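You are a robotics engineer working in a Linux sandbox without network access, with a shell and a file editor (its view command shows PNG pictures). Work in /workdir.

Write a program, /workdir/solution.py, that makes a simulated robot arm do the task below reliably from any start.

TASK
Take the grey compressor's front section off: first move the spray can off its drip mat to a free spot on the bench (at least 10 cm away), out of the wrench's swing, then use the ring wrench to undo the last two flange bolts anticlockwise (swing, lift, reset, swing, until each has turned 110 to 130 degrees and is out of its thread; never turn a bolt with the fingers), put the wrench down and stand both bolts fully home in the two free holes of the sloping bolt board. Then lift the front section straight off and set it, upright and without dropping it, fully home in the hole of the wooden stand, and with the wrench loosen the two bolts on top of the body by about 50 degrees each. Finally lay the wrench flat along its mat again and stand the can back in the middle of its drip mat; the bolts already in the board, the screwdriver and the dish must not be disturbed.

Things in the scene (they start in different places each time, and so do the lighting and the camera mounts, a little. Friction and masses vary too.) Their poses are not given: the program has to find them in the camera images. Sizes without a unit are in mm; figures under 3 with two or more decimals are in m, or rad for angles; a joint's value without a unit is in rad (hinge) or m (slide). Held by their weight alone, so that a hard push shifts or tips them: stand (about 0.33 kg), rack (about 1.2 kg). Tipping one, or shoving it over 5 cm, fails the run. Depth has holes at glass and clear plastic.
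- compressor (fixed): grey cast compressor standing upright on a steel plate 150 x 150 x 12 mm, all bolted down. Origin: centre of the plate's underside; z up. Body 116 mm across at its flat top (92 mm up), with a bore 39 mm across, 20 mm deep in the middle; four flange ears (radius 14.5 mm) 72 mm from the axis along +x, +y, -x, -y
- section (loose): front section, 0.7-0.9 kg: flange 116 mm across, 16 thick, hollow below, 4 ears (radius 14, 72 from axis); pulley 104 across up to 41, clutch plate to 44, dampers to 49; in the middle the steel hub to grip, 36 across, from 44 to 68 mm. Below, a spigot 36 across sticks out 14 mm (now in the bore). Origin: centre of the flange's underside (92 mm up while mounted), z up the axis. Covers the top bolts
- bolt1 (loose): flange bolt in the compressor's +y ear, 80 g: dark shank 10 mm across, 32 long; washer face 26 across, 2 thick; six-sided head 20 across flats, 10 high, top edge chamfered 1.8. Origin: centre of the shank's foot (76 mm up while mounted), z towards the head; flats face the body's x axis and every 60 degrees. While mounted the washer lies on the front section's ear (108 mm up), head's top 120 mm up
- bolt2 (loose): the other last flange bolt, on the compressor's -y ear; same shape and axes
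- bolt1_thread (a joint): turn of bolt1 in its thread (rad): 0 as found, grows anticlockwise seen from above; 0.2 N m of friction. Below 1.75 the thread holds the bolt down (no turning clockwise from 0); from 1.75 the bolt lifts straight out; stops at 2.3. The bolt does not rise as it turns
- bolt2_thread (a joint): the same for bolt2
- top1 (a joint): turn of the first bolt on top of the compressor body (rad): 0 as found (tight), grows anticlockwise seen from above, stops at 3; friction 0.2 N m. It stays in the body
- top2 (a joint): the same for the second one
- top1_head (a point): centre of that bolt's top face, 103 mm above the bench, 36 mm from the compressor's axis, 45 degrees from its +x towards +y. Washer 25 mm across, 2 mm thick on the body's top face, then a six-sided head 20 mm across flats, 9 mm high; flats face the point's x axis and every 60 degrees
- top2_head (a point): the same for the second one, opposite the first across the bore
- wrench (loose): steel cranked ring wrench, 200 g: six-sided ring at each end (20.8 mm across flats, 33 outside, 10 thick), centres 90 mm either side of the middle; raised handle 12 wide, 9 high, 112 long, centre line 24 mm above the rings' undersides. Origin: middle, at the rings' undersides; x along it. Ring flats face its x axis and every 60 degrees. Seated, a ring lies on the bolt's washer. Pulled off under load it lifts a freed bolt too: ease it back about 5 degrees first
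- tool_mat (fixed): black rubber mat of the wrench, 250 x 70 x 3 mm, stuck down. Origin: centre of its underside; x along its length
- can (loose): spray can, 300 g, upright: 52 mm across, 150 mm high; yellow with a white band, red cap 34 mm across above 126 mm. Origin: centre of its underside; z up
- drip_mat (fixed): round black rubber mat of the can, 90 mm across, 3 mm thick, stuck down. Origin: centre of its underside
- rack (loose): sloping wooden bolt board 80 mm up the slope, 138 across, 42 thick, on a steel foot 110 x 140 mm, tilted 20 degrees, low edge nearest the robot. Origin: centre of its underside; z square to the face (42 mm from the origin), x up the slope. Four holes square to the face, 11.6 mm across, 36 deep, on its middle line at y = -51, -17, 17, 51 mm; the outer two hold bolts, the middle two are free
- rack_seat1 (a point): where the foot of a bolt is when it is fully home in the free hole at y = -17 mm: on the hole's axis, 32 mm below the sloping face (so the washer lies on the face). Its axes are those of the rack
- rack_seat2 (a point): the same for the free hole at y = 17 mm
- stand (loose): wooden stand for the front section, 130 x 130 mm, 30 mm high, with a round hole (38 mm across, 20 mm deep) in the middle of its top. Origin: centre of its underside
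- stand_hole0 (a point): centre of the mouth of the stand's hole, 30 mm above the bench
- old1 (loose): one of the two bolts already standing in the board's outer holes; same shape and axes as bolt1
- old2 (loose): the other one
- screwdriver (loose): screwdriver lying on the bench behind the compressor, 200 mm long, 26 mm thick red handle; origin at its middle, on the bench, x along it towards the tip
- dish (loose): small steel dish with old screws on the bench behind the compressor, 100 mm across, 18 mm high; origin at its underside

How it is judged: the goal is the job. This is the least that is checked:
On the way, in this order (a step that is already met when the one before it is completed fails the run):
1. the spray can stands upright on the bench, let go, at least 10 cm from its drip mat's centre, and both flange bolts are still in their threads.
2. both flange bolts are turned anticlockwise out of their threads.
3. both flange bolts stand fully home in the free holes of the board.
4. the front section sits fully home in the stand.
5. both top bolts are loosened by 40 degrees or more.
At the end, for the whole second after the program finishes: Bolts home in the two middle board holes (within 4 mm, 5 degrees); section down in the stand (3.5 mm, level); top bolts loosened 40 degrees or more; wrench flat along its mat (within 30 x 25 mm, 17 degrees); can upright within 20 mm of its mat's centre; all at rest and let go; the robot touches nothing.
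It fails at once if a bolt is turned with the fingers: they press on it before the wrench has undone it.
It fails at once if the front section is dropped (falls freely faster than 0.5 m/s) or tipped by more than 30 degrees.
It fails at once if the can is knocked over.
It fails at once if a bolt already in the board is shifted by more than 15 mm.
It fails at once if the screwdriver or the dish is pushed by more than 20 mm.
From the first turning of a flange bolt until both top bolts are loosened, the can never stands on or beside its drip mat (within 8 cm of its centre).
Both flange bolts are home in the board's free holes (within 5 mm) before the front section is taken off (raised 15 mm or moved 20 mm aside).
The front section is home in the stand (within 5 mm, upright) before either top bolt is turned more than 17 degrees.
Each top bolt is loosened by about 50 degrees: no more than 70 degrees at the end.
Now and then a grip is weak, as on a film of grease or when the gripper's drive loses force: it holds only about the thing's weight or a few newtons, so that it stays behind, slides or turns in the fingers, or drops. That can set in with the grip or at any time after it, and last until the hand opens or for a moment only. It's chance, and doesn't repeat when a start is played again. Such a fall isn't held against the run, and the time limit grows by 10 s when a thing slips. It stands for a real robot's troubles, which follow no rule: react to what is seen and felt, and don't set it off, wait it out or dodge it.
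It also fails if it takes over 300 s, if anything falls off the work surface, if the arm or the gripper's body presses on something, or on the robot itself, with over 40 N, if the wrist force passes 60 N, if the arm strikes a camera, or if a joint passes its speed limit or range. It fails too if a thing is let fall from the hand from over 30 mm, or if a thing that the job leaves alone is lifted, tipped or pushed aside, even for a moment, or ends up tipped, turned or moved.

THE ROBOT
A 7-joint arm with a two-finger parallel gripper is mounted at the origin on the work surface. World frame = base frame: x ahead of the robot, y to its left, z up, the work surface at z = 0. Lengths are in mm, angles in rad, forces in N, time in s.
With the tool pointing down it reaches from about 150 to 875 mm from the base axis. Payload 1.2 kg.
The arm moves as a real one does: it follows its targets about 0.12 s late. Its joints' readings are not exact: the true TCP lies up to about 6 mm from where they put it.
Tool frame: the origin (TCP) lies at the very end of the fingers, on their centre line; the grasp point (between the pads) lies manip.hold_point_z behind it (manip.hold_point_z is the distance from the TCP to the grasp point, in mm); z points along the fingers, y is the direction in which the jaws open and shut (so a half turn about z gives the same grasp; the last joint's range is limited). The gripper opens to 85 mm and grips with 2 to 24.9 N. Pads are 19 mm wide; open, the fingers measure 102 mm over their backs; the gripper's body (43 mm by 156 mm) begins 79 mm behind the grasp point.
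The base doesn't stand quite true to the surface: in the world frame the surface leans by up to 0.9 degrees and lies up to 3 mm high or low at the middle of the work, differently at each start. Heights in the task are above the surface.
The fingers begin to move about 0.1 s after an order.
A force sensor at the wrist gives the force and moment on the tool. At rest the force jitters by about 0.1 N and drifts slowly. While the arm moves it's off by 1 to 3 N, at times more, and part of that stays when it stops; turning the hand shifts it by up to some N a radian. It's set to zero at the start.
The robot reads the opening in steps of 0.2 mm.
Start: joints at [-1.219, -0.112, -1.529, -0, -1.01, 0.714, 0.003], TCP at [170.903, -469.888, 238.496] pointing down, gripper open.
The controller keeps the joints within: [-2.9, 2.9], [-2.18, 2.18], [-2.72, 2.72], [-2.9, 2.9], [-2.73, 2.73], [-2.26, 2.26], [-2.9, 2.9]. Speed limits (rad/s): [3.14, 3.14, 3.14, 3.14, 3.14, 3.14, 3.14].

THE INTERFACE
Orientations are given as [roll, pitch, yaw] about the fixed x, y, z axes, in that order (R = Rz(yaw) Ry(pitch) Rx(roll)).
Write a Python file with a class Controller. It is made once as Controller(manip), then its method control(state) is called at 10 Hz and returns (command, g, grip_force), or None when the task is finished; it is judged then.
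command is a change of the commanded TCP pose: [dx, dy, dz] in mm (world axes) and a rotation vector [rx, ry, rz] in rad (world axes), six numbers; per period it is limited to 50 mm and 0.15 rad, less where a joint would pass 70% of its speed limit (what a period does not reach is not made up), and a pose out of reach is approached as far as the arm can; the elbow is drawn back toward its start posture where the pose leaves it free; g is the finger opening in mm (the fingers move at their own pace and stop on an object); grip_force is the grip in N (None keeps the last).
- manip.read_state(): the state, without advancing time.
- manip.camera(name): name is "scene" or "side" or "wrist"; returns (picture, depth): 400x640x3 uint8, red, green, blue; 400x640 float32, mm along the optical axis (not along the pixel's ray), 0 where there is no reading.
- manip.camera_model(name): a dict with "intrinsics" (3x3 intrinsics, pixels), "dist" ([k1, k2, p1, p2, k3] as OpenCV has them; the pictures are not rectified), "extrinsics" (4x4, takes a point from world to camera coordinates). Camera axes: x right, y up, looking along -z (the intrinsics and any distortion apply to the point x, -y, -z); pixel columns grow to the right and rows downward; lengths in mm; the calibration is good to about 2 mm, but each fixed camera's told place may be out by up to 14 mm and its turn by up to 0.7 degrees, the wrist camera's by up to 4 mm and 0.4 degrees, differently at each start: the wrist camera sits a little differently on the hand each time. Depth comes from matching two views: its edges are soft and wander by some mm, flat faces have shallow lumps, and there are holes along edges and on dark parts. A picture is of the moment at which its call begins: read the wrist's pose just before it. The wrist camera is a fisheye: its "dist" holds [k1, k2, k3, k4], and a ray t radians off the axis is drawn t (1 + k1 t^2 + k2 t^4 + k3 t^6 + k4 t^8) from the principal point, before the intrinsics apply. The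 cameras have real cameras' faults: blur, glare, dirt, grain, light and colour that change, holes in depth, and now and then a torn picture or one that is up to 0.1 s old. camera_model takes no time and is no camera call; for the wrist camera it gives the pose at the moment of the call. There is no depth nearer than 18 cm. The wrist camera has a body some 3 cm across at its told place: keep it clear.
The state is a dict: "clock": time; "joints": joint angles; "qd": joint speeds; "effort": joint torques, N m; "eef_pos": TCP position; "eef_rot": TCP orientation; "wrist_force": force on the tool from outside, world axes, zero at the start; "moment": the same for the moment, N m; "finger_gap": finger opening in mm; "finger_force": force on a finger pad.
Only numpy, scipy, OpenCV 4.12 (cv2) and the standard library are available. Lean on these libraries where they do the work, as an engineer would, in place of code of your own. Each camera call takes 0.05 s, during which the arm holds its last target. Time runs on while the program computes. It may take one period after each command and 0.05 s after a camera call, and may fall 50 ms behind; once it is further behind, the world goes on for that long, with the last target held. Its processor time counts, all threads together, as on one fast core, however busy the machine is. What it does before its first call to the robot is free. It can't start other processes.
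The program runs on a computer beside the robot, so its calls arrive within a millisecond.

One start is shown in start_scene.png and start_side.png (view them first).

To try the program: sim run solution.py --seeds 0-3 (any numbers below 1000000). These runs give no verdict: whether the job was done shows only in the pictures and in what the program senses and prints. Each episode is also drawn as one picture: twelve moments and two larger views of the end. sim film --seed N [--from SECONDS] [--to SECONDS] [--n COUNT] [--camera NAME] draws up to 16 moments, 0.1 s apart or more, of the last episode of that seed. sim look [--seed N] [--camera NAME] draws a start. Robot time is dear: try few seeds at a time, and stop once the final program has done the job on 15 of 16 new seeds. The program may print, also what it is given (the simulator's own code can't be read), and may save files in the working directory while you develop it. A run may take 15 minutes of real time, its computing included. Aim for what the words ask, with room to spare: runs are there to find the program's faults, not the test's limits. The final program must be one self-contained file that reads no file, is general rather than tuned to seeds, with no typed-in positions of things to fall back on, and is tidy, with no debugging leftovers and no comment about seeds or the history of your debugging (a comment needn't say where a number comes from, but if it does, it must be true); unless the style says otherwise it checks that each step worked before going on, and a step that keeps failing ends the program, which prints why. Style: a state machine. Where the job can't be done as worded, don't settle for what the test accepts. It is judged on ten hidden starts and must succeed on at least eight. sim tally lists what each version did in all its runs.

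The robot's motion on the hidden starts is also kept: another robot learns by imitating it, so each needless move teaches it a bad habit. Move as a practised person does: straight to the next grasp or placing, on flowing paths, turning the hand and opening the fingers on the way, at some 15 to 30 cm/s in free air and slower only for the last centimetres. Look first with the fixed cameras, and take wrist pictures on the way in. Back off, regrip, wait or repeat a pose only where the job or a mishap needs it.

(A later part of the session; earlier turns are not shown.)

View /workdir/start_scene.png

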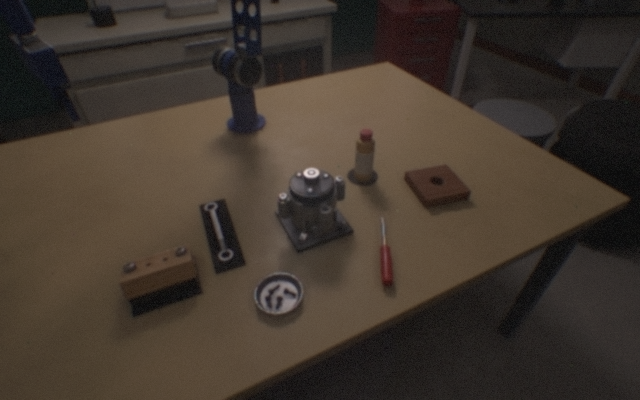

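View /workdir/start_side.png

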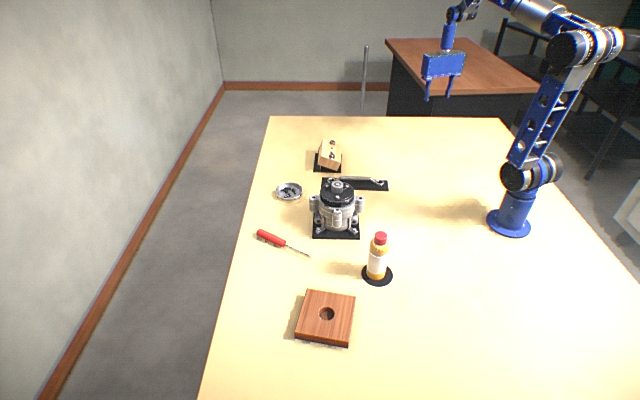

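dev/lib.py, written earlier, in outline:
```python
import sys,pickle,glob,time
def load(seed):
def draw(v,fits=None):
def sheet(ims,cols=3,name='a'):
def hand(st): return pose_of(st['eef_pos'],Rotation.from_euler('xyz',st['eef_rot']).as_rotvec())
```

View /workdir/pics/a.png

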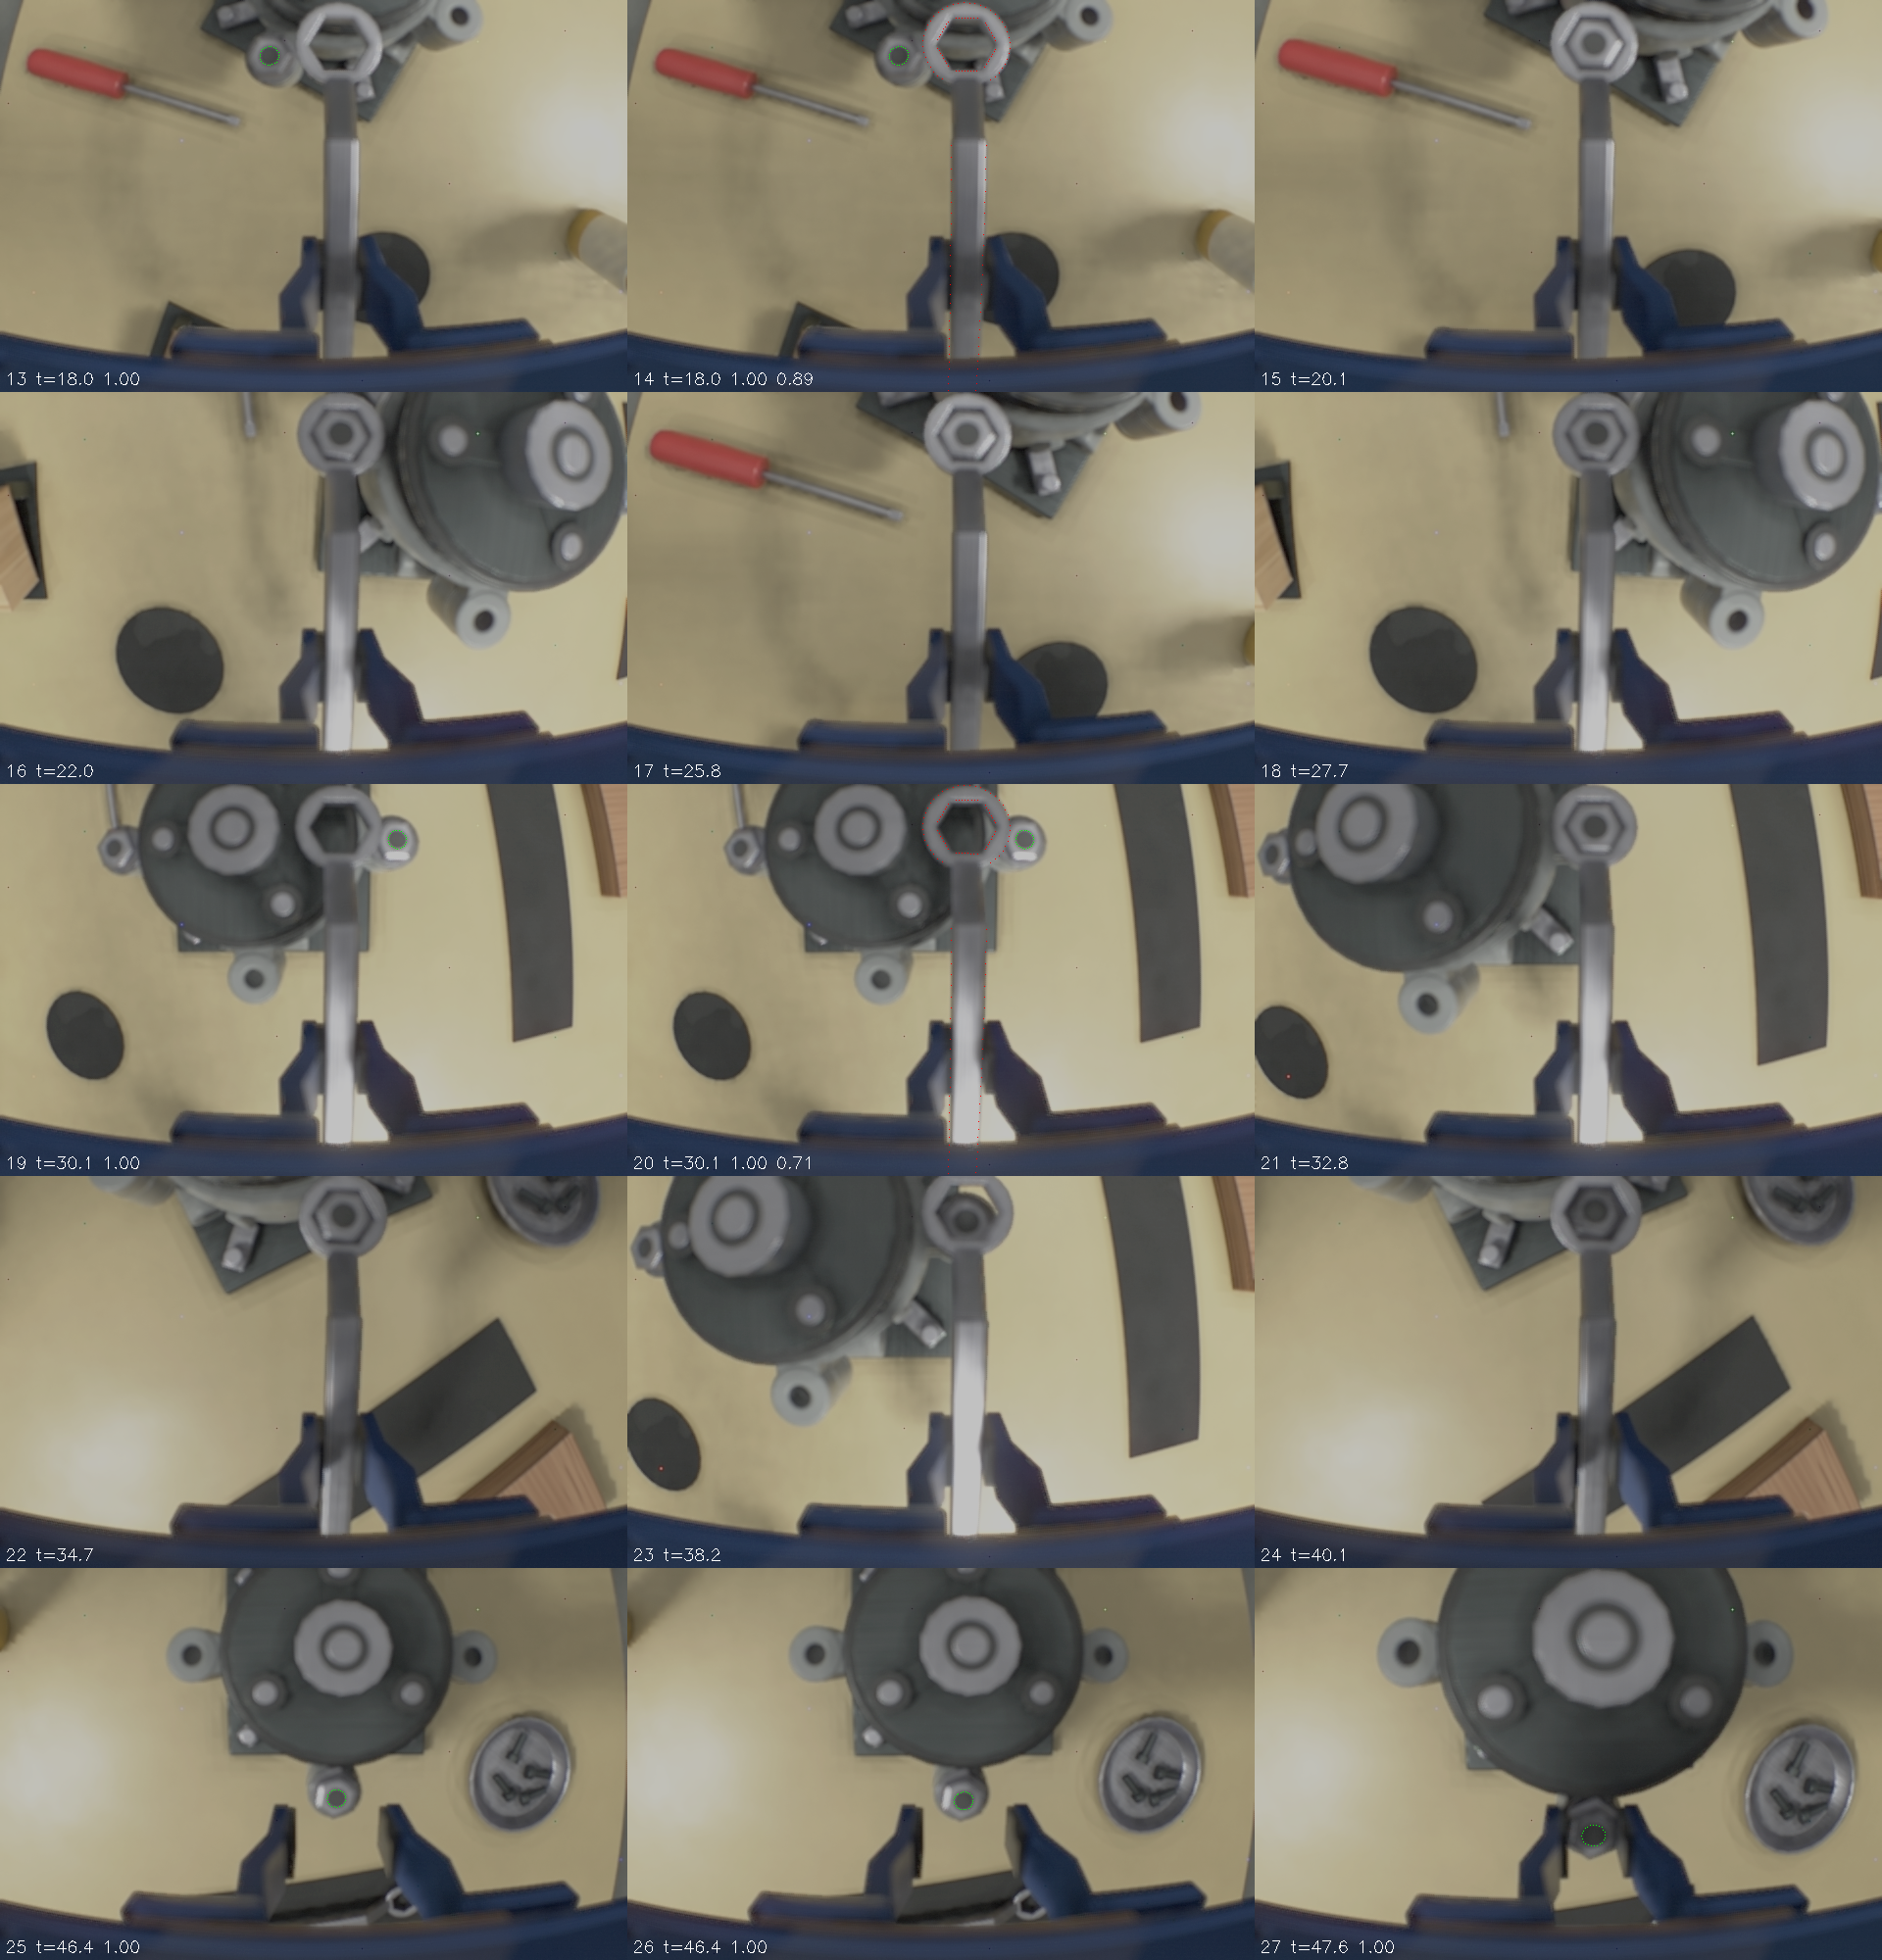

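```bash
cd /workdir; python3 dev/lib.py tr 4 32.0 36; cat > dev/t3.py <<'E'
from lib import *
V,S,P=load(4)
G=pose_of((5,0,24));ih=pose_of((5.8,0.24,12.7))@DOWN
o=wrench_outline(0);o=o[o[:,0]>-35];o[:,:3]-=G[:3,3];ims=[]
for v in V[9:25]:
    F=v.fit(o,v.hand@ih@G,(.5,.5,.5,.05,.05,.03),(8,5,3,2));m=inv(v.hand)@F.pose@inv(G)
    print(v.n,apply(m,(90,0,10)),(inv(v.hand@ih@G)@F.pose)[:3,3],turn_between(np.eye(4),inv(ih)@m)/DEG,'%.2f'%F.support,v.gap)
    ims.append(cv2.resize(draw(v,[(o,0,F.pose,0)])[:330,285:405],None,fx=2,fy=2,interpolation=2))
sheet(ims,8)
E
python3 dev/t3.py
```

View /workdir/pics/a.png

```text
32.07 498.9 -50.9 136.2 h-10.2 |e  -0.1   0.0   1.9 |r  -0.0   0.0   0.0 |F   0.0  -0.0  -2.3 |M   0.02   0.01   0.01 |11.8 24.9
32.17 499.0 -50.9 134.3 h-10.2 |e  -0.1   0.1   1.9 |r  -0.0   0.0   0.0 |F   0.0   0.2  -2.4 |M   0.03  -0.02  -0.01 |11.8 24.9
32.27 499.0 -50.9 132.5 h-10.2 |e  -0.0   0.1   2.0 |r  -0.0   0.0   0.0 |F   0.2   0.2  -2.4 |M   0.02   0.01   0.00 |11.8 24.9
32.37 499.0 -50.9 130.6 h-10.2 |e  -0.0   0.1   2.0 |r  -0.0   0.0   0.0 |F   0.3   0.2  -2.3 |M   0.04   0.01  -0.00 |11.8 24.9
32.47 499.0 -50.9 128.8 h-10.2 |e   0.0   0.1   2.0 |r  -0.0   0.0   0.0 |F   0.0   0.2  -2.4 |M   0.01  -0.00  -0.01 |11.8 24.9
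32.57 499.0 -50.9 126.9 h-10.2 |e   0.0   0.1   2.0 |r  -0.0   0.0   0.0 |F   0.1  -0.0  -2.3 |M   0.05  -0.01   0.00 |11.8 24.9
32.67 499.2 -50.9 125.8 h-10.2 |e   0.2   0.1   0.9 |r   0.0  -0.0   0.0 |F  -0.2   0.3  -0.7 |M   0.03  -0.04  -0.00 |11.8 24.9
32.77 499.6 -51.0 125.7 h-10.2 |e   0.6   0.1   0.8 |r   0.0  -0.1   0.0 |F  -0.1   0.3  -0.4 |M   0.04  -0.06  -0.01 |11.8 24.9
32.92 499.5 -51.0 125.6 h-10.2 |e   0.5   1.0   0.0 |r   0.0  -0.1  -0.6 |F  -0.4   0.1  -0.2 |M   0.03  -0.05  -0.00 |11.8 24.9
33.02 499.7 -51.6 125.6 h-9.5 |e   0.8   2.7   0.0 |r  -0.0  -0.1  -1.5 |F  -0.4  -0.2  -0.5 |M  -0.01  -0.05  -0.05 |11.8 24.9
33.12 499.2 -53.8 125.6 h-7.9 |e   0.6   4.2   0.0 |r  -0.0  -0.1  -2.5 |F  -0.3  -0.1  -0.3 |M  -0.03  -0.05  -0.05 |11.8 24.9
33.22 498.6 -57.4 125.6 h-5.5 |e   0.4   5.5   0.0 |r  -0.0  -0.0  -3.4 |F  -0.6  -0.2  -0.4 |M  -0.04  -0.05  -0.06 |11.8 24.9
33.32 498.2 -62.1 125.6 h-2.3 |e   0.3   6.6   0.0 |r  -0.0  -0.1  -4.2 |F   0.3   0.1   0.5 |M   0.01  -0.07  -0.09 |11.8 24.9
33.42 497.9 -67.5 125.0 h1.4 |e   0.0   7.9  -0.6 |r  -0.0  -0.1  -5.0 |F   0.1   0.7   0.9 |M   0.14  -0.12  -0.17 |11.8 24.9
33.52 497.8 -73.9 123.8 h5.8 |e  -0.5   8.8  -1.8 |r  -0.0  -0.0  -5.5 |F  -0.5   0.9   0.9 |M   0.09  -0.12  -0.20 |11.8 24.9
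33.62 498.5 -81.0 123.3 h10.7 |e  -0.8   9.2  -2.2 |r  -0.0  -0.0  -5.9 |F  -0.8   1.0   1.7 |M   0.11  -0.13  -0.19 |11.8 24.9
33.72 500.2 -88.4 123.4 h15.8 |e  -0.8   9.5  -2.2 |r  -0.0   0.0  -6.1 |F   0.3   0.5   2.4 |M   0.09  -0.13  -0.19 |11.8 24.9
33.82 502.6 -95.9 123.4 h21.0 |e  -0.8   9.6  -2.2 |r  -0.0   0.0  -6.2 |F  -0.2   0.9   1.4 |M   0.06  -0.13  -0.22 |11.8 24.9
33.92 505.7 -103.1 123.4 h26.3 |e  -0.8   9.4  -2.2 |r  -0.0   0.0  -6.1 |F   0.1   0.7   1.7 |M   0.05  -0.12  -0.21 |11.8 24.9
34.02 509.3 -109.9 123.4 h31.5 |e  -0.8   9.0  -2.2 |r  -0.0   0.0  -5.9 |F  -0.5  -0.2   1.0 |M   0.05  -0.12  -0.22 |11.8 24.9
34.12 513.3 -116.0 123.4 h36.4 |e  -0.8   8.4  -2.1 |r  -0.0   0.0  -5.5 |F   0.2   0.2   1.1 |M   0.01  -0.12  -0.24 |11.8 24.9
34.22 517.5 -121.3 123.4 h40.9 |e  -0.8   7.6  -2.1 |r  -0.0   0.0  -5.0 |F  -0.3  -0.4   1.8 |M   0.02  -0.12  -0.22 |11.8 24.9
34.32 521.5 -125.8 123.4 h44.9 |e  -0.7   6.5  -2.1 |r  -0.0   0.1  -4.3 |F  -0.4  -0.5   1.6 |M   0.01  -0.10  -0.22 |11.8 24.9
34.42 525.2 -129.3 123.4 h48.3 |e  -0.7   5.2  -2.1 |r  -0.0   0.1  -3.5 |F  -1.0  -0.1   1.4 |M   0.00  -0.11  -0.23 |11.8 24.9
34.52 528.1 -131.9 123.4 h50.9 |e  -0.7   3.8  -2.2 |r  -0.0   0.1  -2.5 |F  -0.7  -0.6   1.8 |M  -0.00  -0.08  -0.22 |11.8 24.9
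34.62 530.0 -133.5 123.3 h52.7 |e  -0.7   2.1  -2.2 |r  -0.0   0.1  -1.4 |F  -0.1  -0.5   1.8 |M  -0.02  -0.07  -0.23 |11.8 24.9
34.72 531.0 -134.1 123.7 h53.5 |e  -0.6   0.9  -1.9 |r  -0.0   0.1  -0.5 |F  -0.6  -0.5   0.5 |M  -0.07  -0.04  -0.23 |11.8 24.9
34.87 531.2 -134.1 124.0 h53.4 |e  -0.5  -2.8  -1.6 |r   0.1   0.1   1.9 |F  -0.6  -0.3  -0.1 |M  -0.03  -0.04  -0.16 |11.8 24.9
34.97 529.8 -132.6 125.0 h51.7 |e  -0.2  -4.5  -0.5 |r   0.1   0.0   2.7 |F  -0.0  -0.7  -1.2 |M   0.03  -0.08  -0.04 |11.8 24.8
35.07 527.7 -130.8 125.1 h49.9 |e  -0.1  -1.8  -0.5 |r   0.2   0.1   0.9 |F   0.2  -0.2  -1.4 |M   0.00  -0.04  -0.05 |11.8 24.8
35.17 527.0 -130.2 125.1 h49.3 |e  -0.0  -0.9  -1.1 |r   0.1   0.0   0.2 |F   0.1  -0.1  -1.4 |M   0.01  -0.03  -0.03 |11.8 24.8
35.27 526.9 -129.9 125.6 h49.1 |e   0.1  -0.6  -3.0 |r   0.1   0.0   0.1 |F   0.5  -0.3  -2.8 |M  -0.00  -0.02  -0.05 |11.8 24.8
35.37 526.0 -129.5 126.7 h49.1 |e  -0.2   0.3  -7.0 |r   0.1   0.0   0.0 |F   0.3  -0.5  -3.7 |M  -0.07   0.03  -0.06 |11.8 24.8
35.47 525.0 -129.2 129.5 h49.0 |e  -0.6   1.3  -9.9 |r   0.2   0.1  -0.0 |F   0.8  -1.2  -3.5 |M  -0.16  -0.04  -0.08 |11.8 24.8
35.57 524.6 -129.0 136.2 h49.2 |e  -0.7   1.2  -7.8 |r   0.2   0.1   0.4 |F   0.7  -0.3  -2.5 |M   0.03  -0.05   0.00 |11.8 24.8
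35.67 524.3 -128.5 141.8 h48.8 |e  -0.8  -0.1  -3.1 |r   0.2   0.1   1.4 |F   0.7  -0.1  -2.5 |M   0.02  -0.02  -0.01 |11.8 24.8
35.77 524.7 -127.5 144.5 h47.4 |e  -0.2  -3.7  -0.4 |r  -0.0  -0.0   2.8 |F   0.8  -0.3  -2.7 |M   0.00  -0.03   0.02 |11.8 24.8
35.87 524.3 -125.2 147.6 h44.8 |e   0.9  -8.0   2.7 |r  -0.3  -0.2   4.4 |F   0.2  -0.8  -2.2 |M  -0.03  -0.05   0.01 |11.8 24.8
35.97 520.7 -120.7 148.4 h40.7 |e   1.2 -10.6   3.4 |r  -0.3  -0.2   6.1 |F  -0.3  -1.3  -2.4 |M  -0.00  -0.02  -0.01 |11.8 24.8
9 [-84.16  -1.44   2.87] [ 0.01  0.48 -0.05] [-0.05  0.08 -1.45] 0.41 84.54599999999999
10 [-84.25  -0.27   2.73] [0.07 0.   0.08] [-0.81  0.08 -0.21] 0.60 11.781
11 [-84.15  -0.37   5.87] [ 0.5   0.25 -0.16] [-0.19  2.04 -0.54] 0.82 11.781
12 [-84.32  -0.36   6.32] [ 0.76  0.35 -0.23] [ 0.52  2.29 -0.74] 0.91 11.781
13 [-84.3   -0.69   4.52] [ 0.42 -0.05 -0.03] [-0.04  1.21 -0.59] 0.90 11.781
14 [-84.43  -0.7    4.8 ] [ 0.6  -0.04 -0.05] [ 0.05  1.39 -0.62] 0.92 11.781
15 [-84.23  -0.55   1.71] [-0.12 -0.23  0.09] [-0.57 -0.61 -0.29] 0.93 11.781
16 [-84.5   -1.06   1.3 ] [0.09 0.14 0.01] [ 1.69 -0.95 -1.23] 0.96 11.781
17 [-84.35  -0.84   0.85] [-0.11 -0.28  0.09] [-0.75 -1.18 -0.42] 0.93 11.781
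18 [-84.48  -1.29   1.45] [0.1  0.16 0.  ] [ 1.3  -0.85 -1.34] 0.98 11.781
19 [-84.71  -0.64   3.14] [ 0.58  0.1  -0.04] [ 0.83  0.26 -0.8 ] 0.69 11.781
20 [-84.71  -0.68   3.13] [ 0.58  0.1  -0.03] [ 0.97  0.27 -0.85] 0.70 11.781
21 [-84.36  -0.57   1.48] [-0.02 -0.02  0.04] [ 1.06 -0.8  -0.7 ] 0.76 11.781
22 [-84.87  -1.53  -1.32] [ 0.12 -0.25  0.08] [ 0.66 -2.65 -1.11] 0.87 11.781
23 [-84.42  -0.12   2.8 ] [ 0.24 -0.84 -0.01] [ 4.99  0.07 -0.5 ] 0.46 11.781
24 [-85.83  -0.8   -2.16] [ 0.98 -0.32 -0.02] [ 1.63 -3.28 -0.7 ] 0.89 11.781
```

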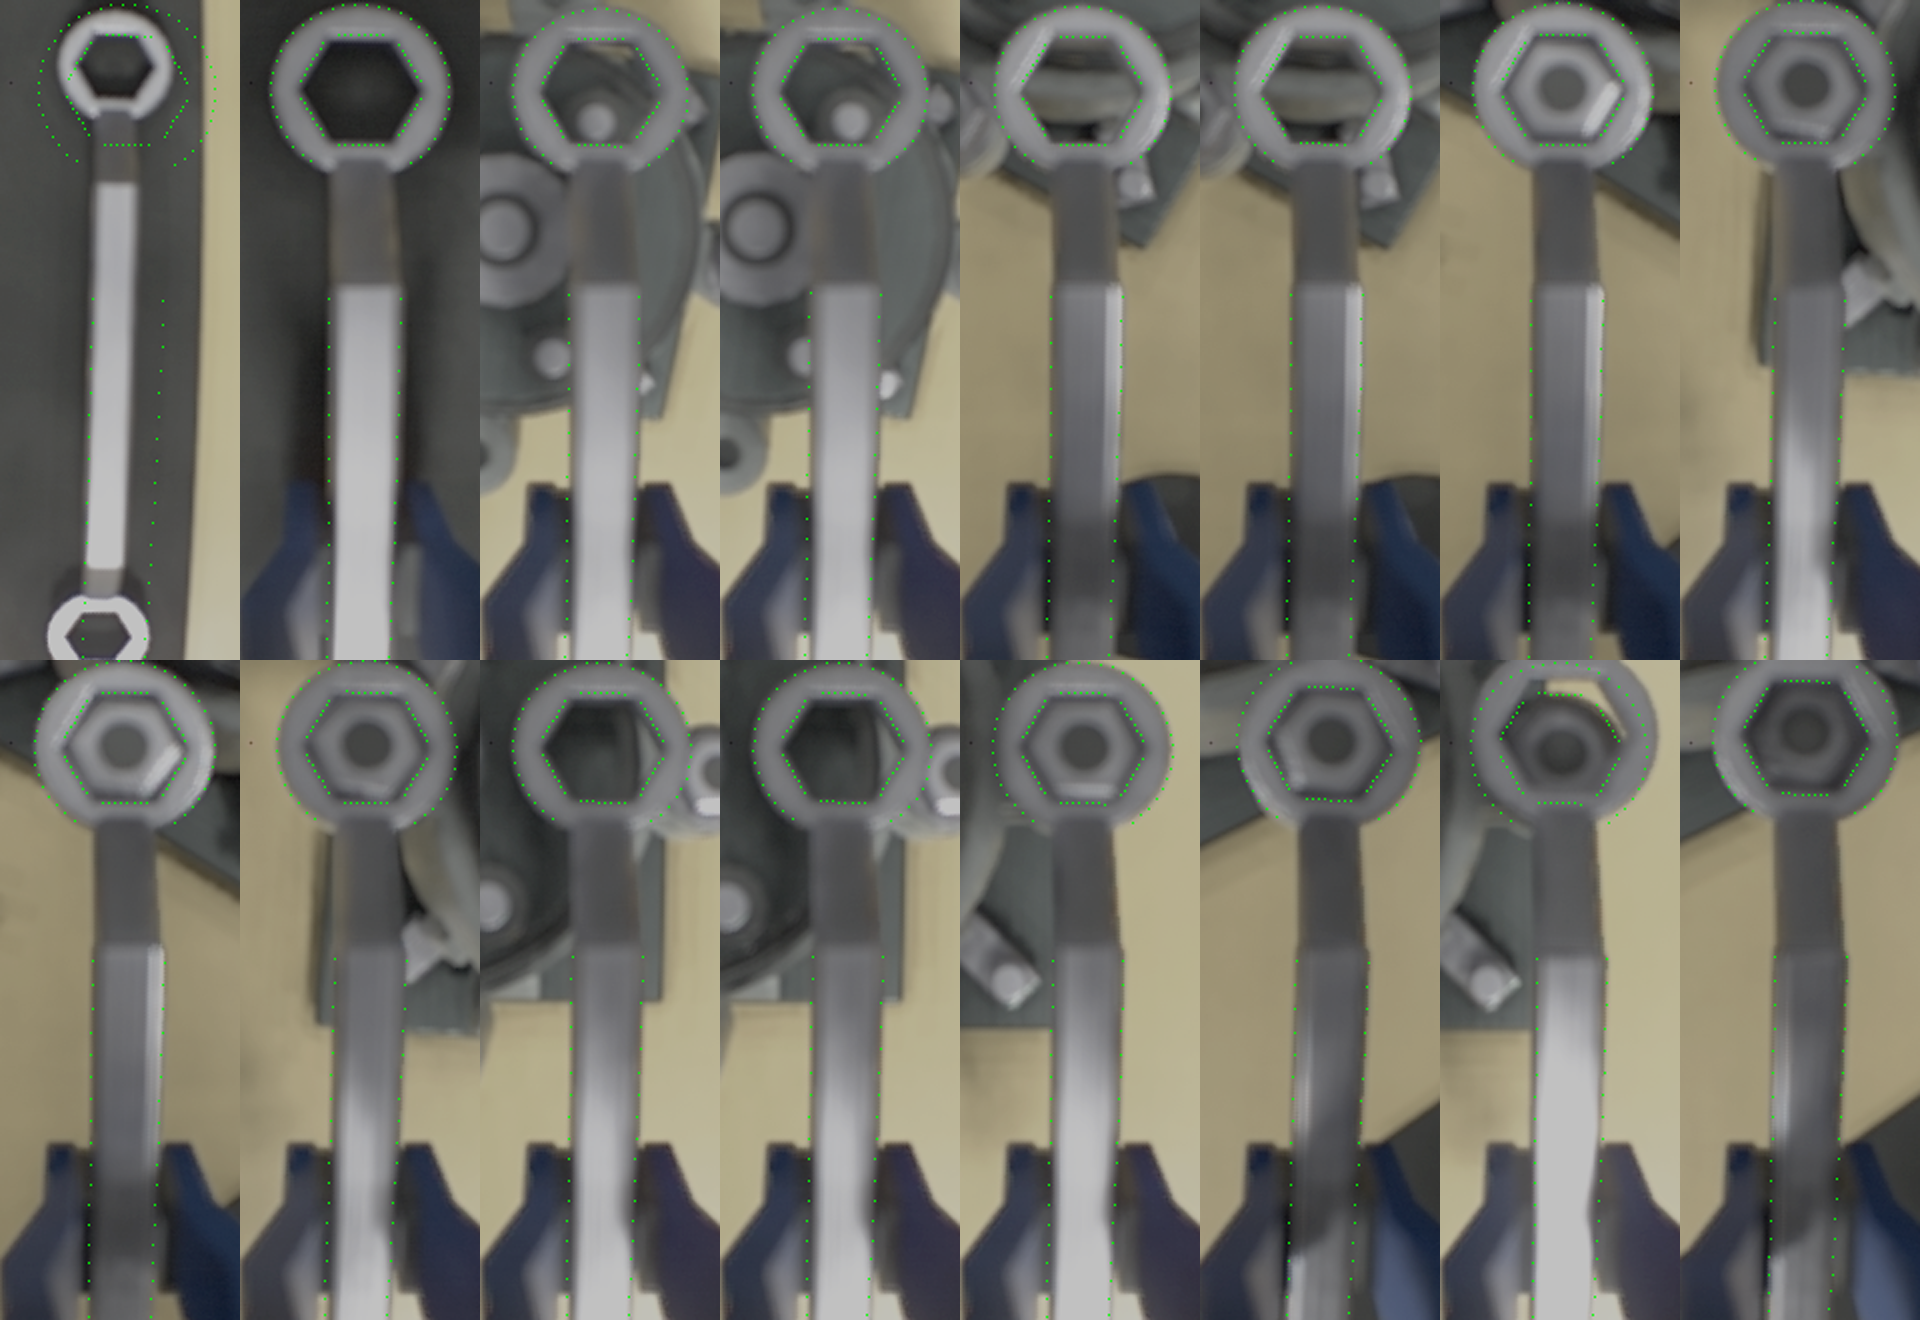

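```bash
cd /workdir; cat > dev/t4.py <<'E'
from lib import *
def peak(s):
    k=s.argmax();a,b,c=s[k-1],s[k],s[(k+1)%len(s)];return (k+.5*(c-a)/(2*b-a-c))*60/len(s)
def h1(view,c,lo=6.5,hi=10.6,p=2):
    g=np.log(view.rectify(upright(c-.7*UP),14,.35)+40);gy,gx=np.gradient(g);G=gx+1j*gy
    t=(np.arange(len(g))-len(g)//2)*.35;Z=t[None]+1j*t[:,None];r=abs(Z)
    w=np.clip((r-lo)/1,0,1)*np.clip((hi-r)/1,0,1)*abs(G)**p
    return np.angle((w*np.exp(6j*np.angle(G))).sum())/6/DEG
def h2(view,c,lo=6.8,hi=10.5,p=1,W=4.5):
    angles=np.arange(0,360,2)*DEG;ap=np.arange(lo,hi,.4);ac=np.linspace(-W,W,9)
    pts=c+ap[None,:,None,None]*along(angles)[:,None,None]+ac[None,None,:,None]*along(angles+np.pi/2)[:,None,None]-np.clip(ap-8.2,0,1.8)[None,:,None,None]*UP
    g=np.log(view.colours(view.project(pts.reshape(len(angles),-1,3))).mean(2)+40).reshape(pts.shape[:3])
    sl=np.diff(g,axis=1);e=(sl.mean(2)**2).sum(1)**p
    s=e.reshape(6,-1).sum(0);return np.angle((s*np.exp(6j*angles[:30])).sum())/6/DEG
D=[]
for f in glob.glob('data/s_*.pkl'):
    log,pics,o=pickle.load(open(f,'rb'));L=Lens(pics[0][2],2);E=np.eye(4);C=None
    for tag,st,m,im,dp in pics:
        H=hand(st);v=View(L,H@E@inv(H)@inv(m['extrinsics'])@FLIP,im,dp,H,st['finger_gap'])
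        if tag=='start':E=inv(find_fingers(v).pose)@H
        if tag[:4]=='comp':
            if C is None:C=find_compressor(v,upright((*o['comp'],0)))
            for s in(1,-1):
                g=C@pose_of((0,72*s,120));u=v.project(g[:3,3])
                sp=find_spot(v,g,4.5,4)
                if sp is not None and u[1]>30:D.append((v,sp[:3,3],yaw_of(C)/DEG))
for fn,args in [(h1,(6.5,10.6,2)),(h1,(6,10,2)),(h1,(6.5,11.6,2)),(h1,(6.5,10.6,1)),(h1,(6.5,11.6,1)),(h1,(7,12.2,1)),(h1,(6.5,11.6,.5)),(h2,()),(h2,(6.8,10.5,.5)),(h2,(6.8,11.3,.5,5.5))]:
    e=np.array([wrap(fn(v,c,*args)-y,60) for v,c,y in D]);print(fn.__name__,args,len(e),e.mean().round(2),e.std().round(2),abs(e).max().round(1))
V,S,P=load(4);C=upright((594.9,5.3,4.1),-10.55*DEG)
for n in (11,12,13,14,19,20,25,26):
    for s in (1,-1):
        sp=find_spot(V[n],C@pose_of((0,72*s,120)),4.5,4)
        if sp is not None: print(n,s,[round(wrap(f(V[n],sp[:3,3],*a)+10.55,60),1) for f,a in ((h1,(6.5,11.6,1)),(h1,(6.5,10.6,2)),(h2,()))])
E
python3 dev/t4.py
```

```text
h1 (6.5, 10.6, 2) 31 -0.55 2.44 7.2
h1 (6, 10, 2) 31 -0.28 2.59 9.9
h1 (6.5, 11.6, 2) 31 -0.57 2.9 6.9
h1 (6.5, 10.6, 1) 31 -0.56 2.21 5.2
h1 (6.5, 11.6, 1) 31 -0.73 2.44 6.3
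h1 (7, 12.2, 1) 31 -0.81 2.85 7.0
h1 (6.5, 11.6, 0.5) 31 -0.81 2.43 6.2
h2 () 31 -0.16 2.09 5.3
h2 (6.8, 10.5, 0.5) 31 0.04 2.49 8.2
h2 (6.8, 11.3, 0.5, 5.5) 31 -0.09 2.41 7.9
11 1 [np.float64(0.7), np.float64(0.4), np.float64(2.0)]
11 -1 [np.float64(0.1), np.float64(0.5), np.float64(-0.3)]
12 1 [np.float64(1.1), np.float64(0.5), np.float64(3.6)]
12 -1 [np.float64(-1.9), np.float64(-1.2), np.float64(-1.0)]
13 1 [np.float64(2.5), np.float64(2.6), np.float64(-0.5)]
14 1 [np.float64(5.1), np.float64(5.2), np.float64(0.6)]
19 1 [np.float64(-5.2), np.float64(-5.5), np.float64(-8.4)]
19 -1 [np.float64(-2.9), np.float64(-3.7), np.float64(1.1)]
20 1 [np.float64(-4.9), np.float64(-5.4), np.float64(-8.2)]
20 -1 [np.float64(-3.1), np.float64(-3.8), np.float64(0.9)]
25 -1 [np.float64(-10.7), np.float64(-11.4), np.float64(-8.0)]
26 -1 [np.float64(-9.3), np.float64(-9.6), np.float64(-8.6)]
```

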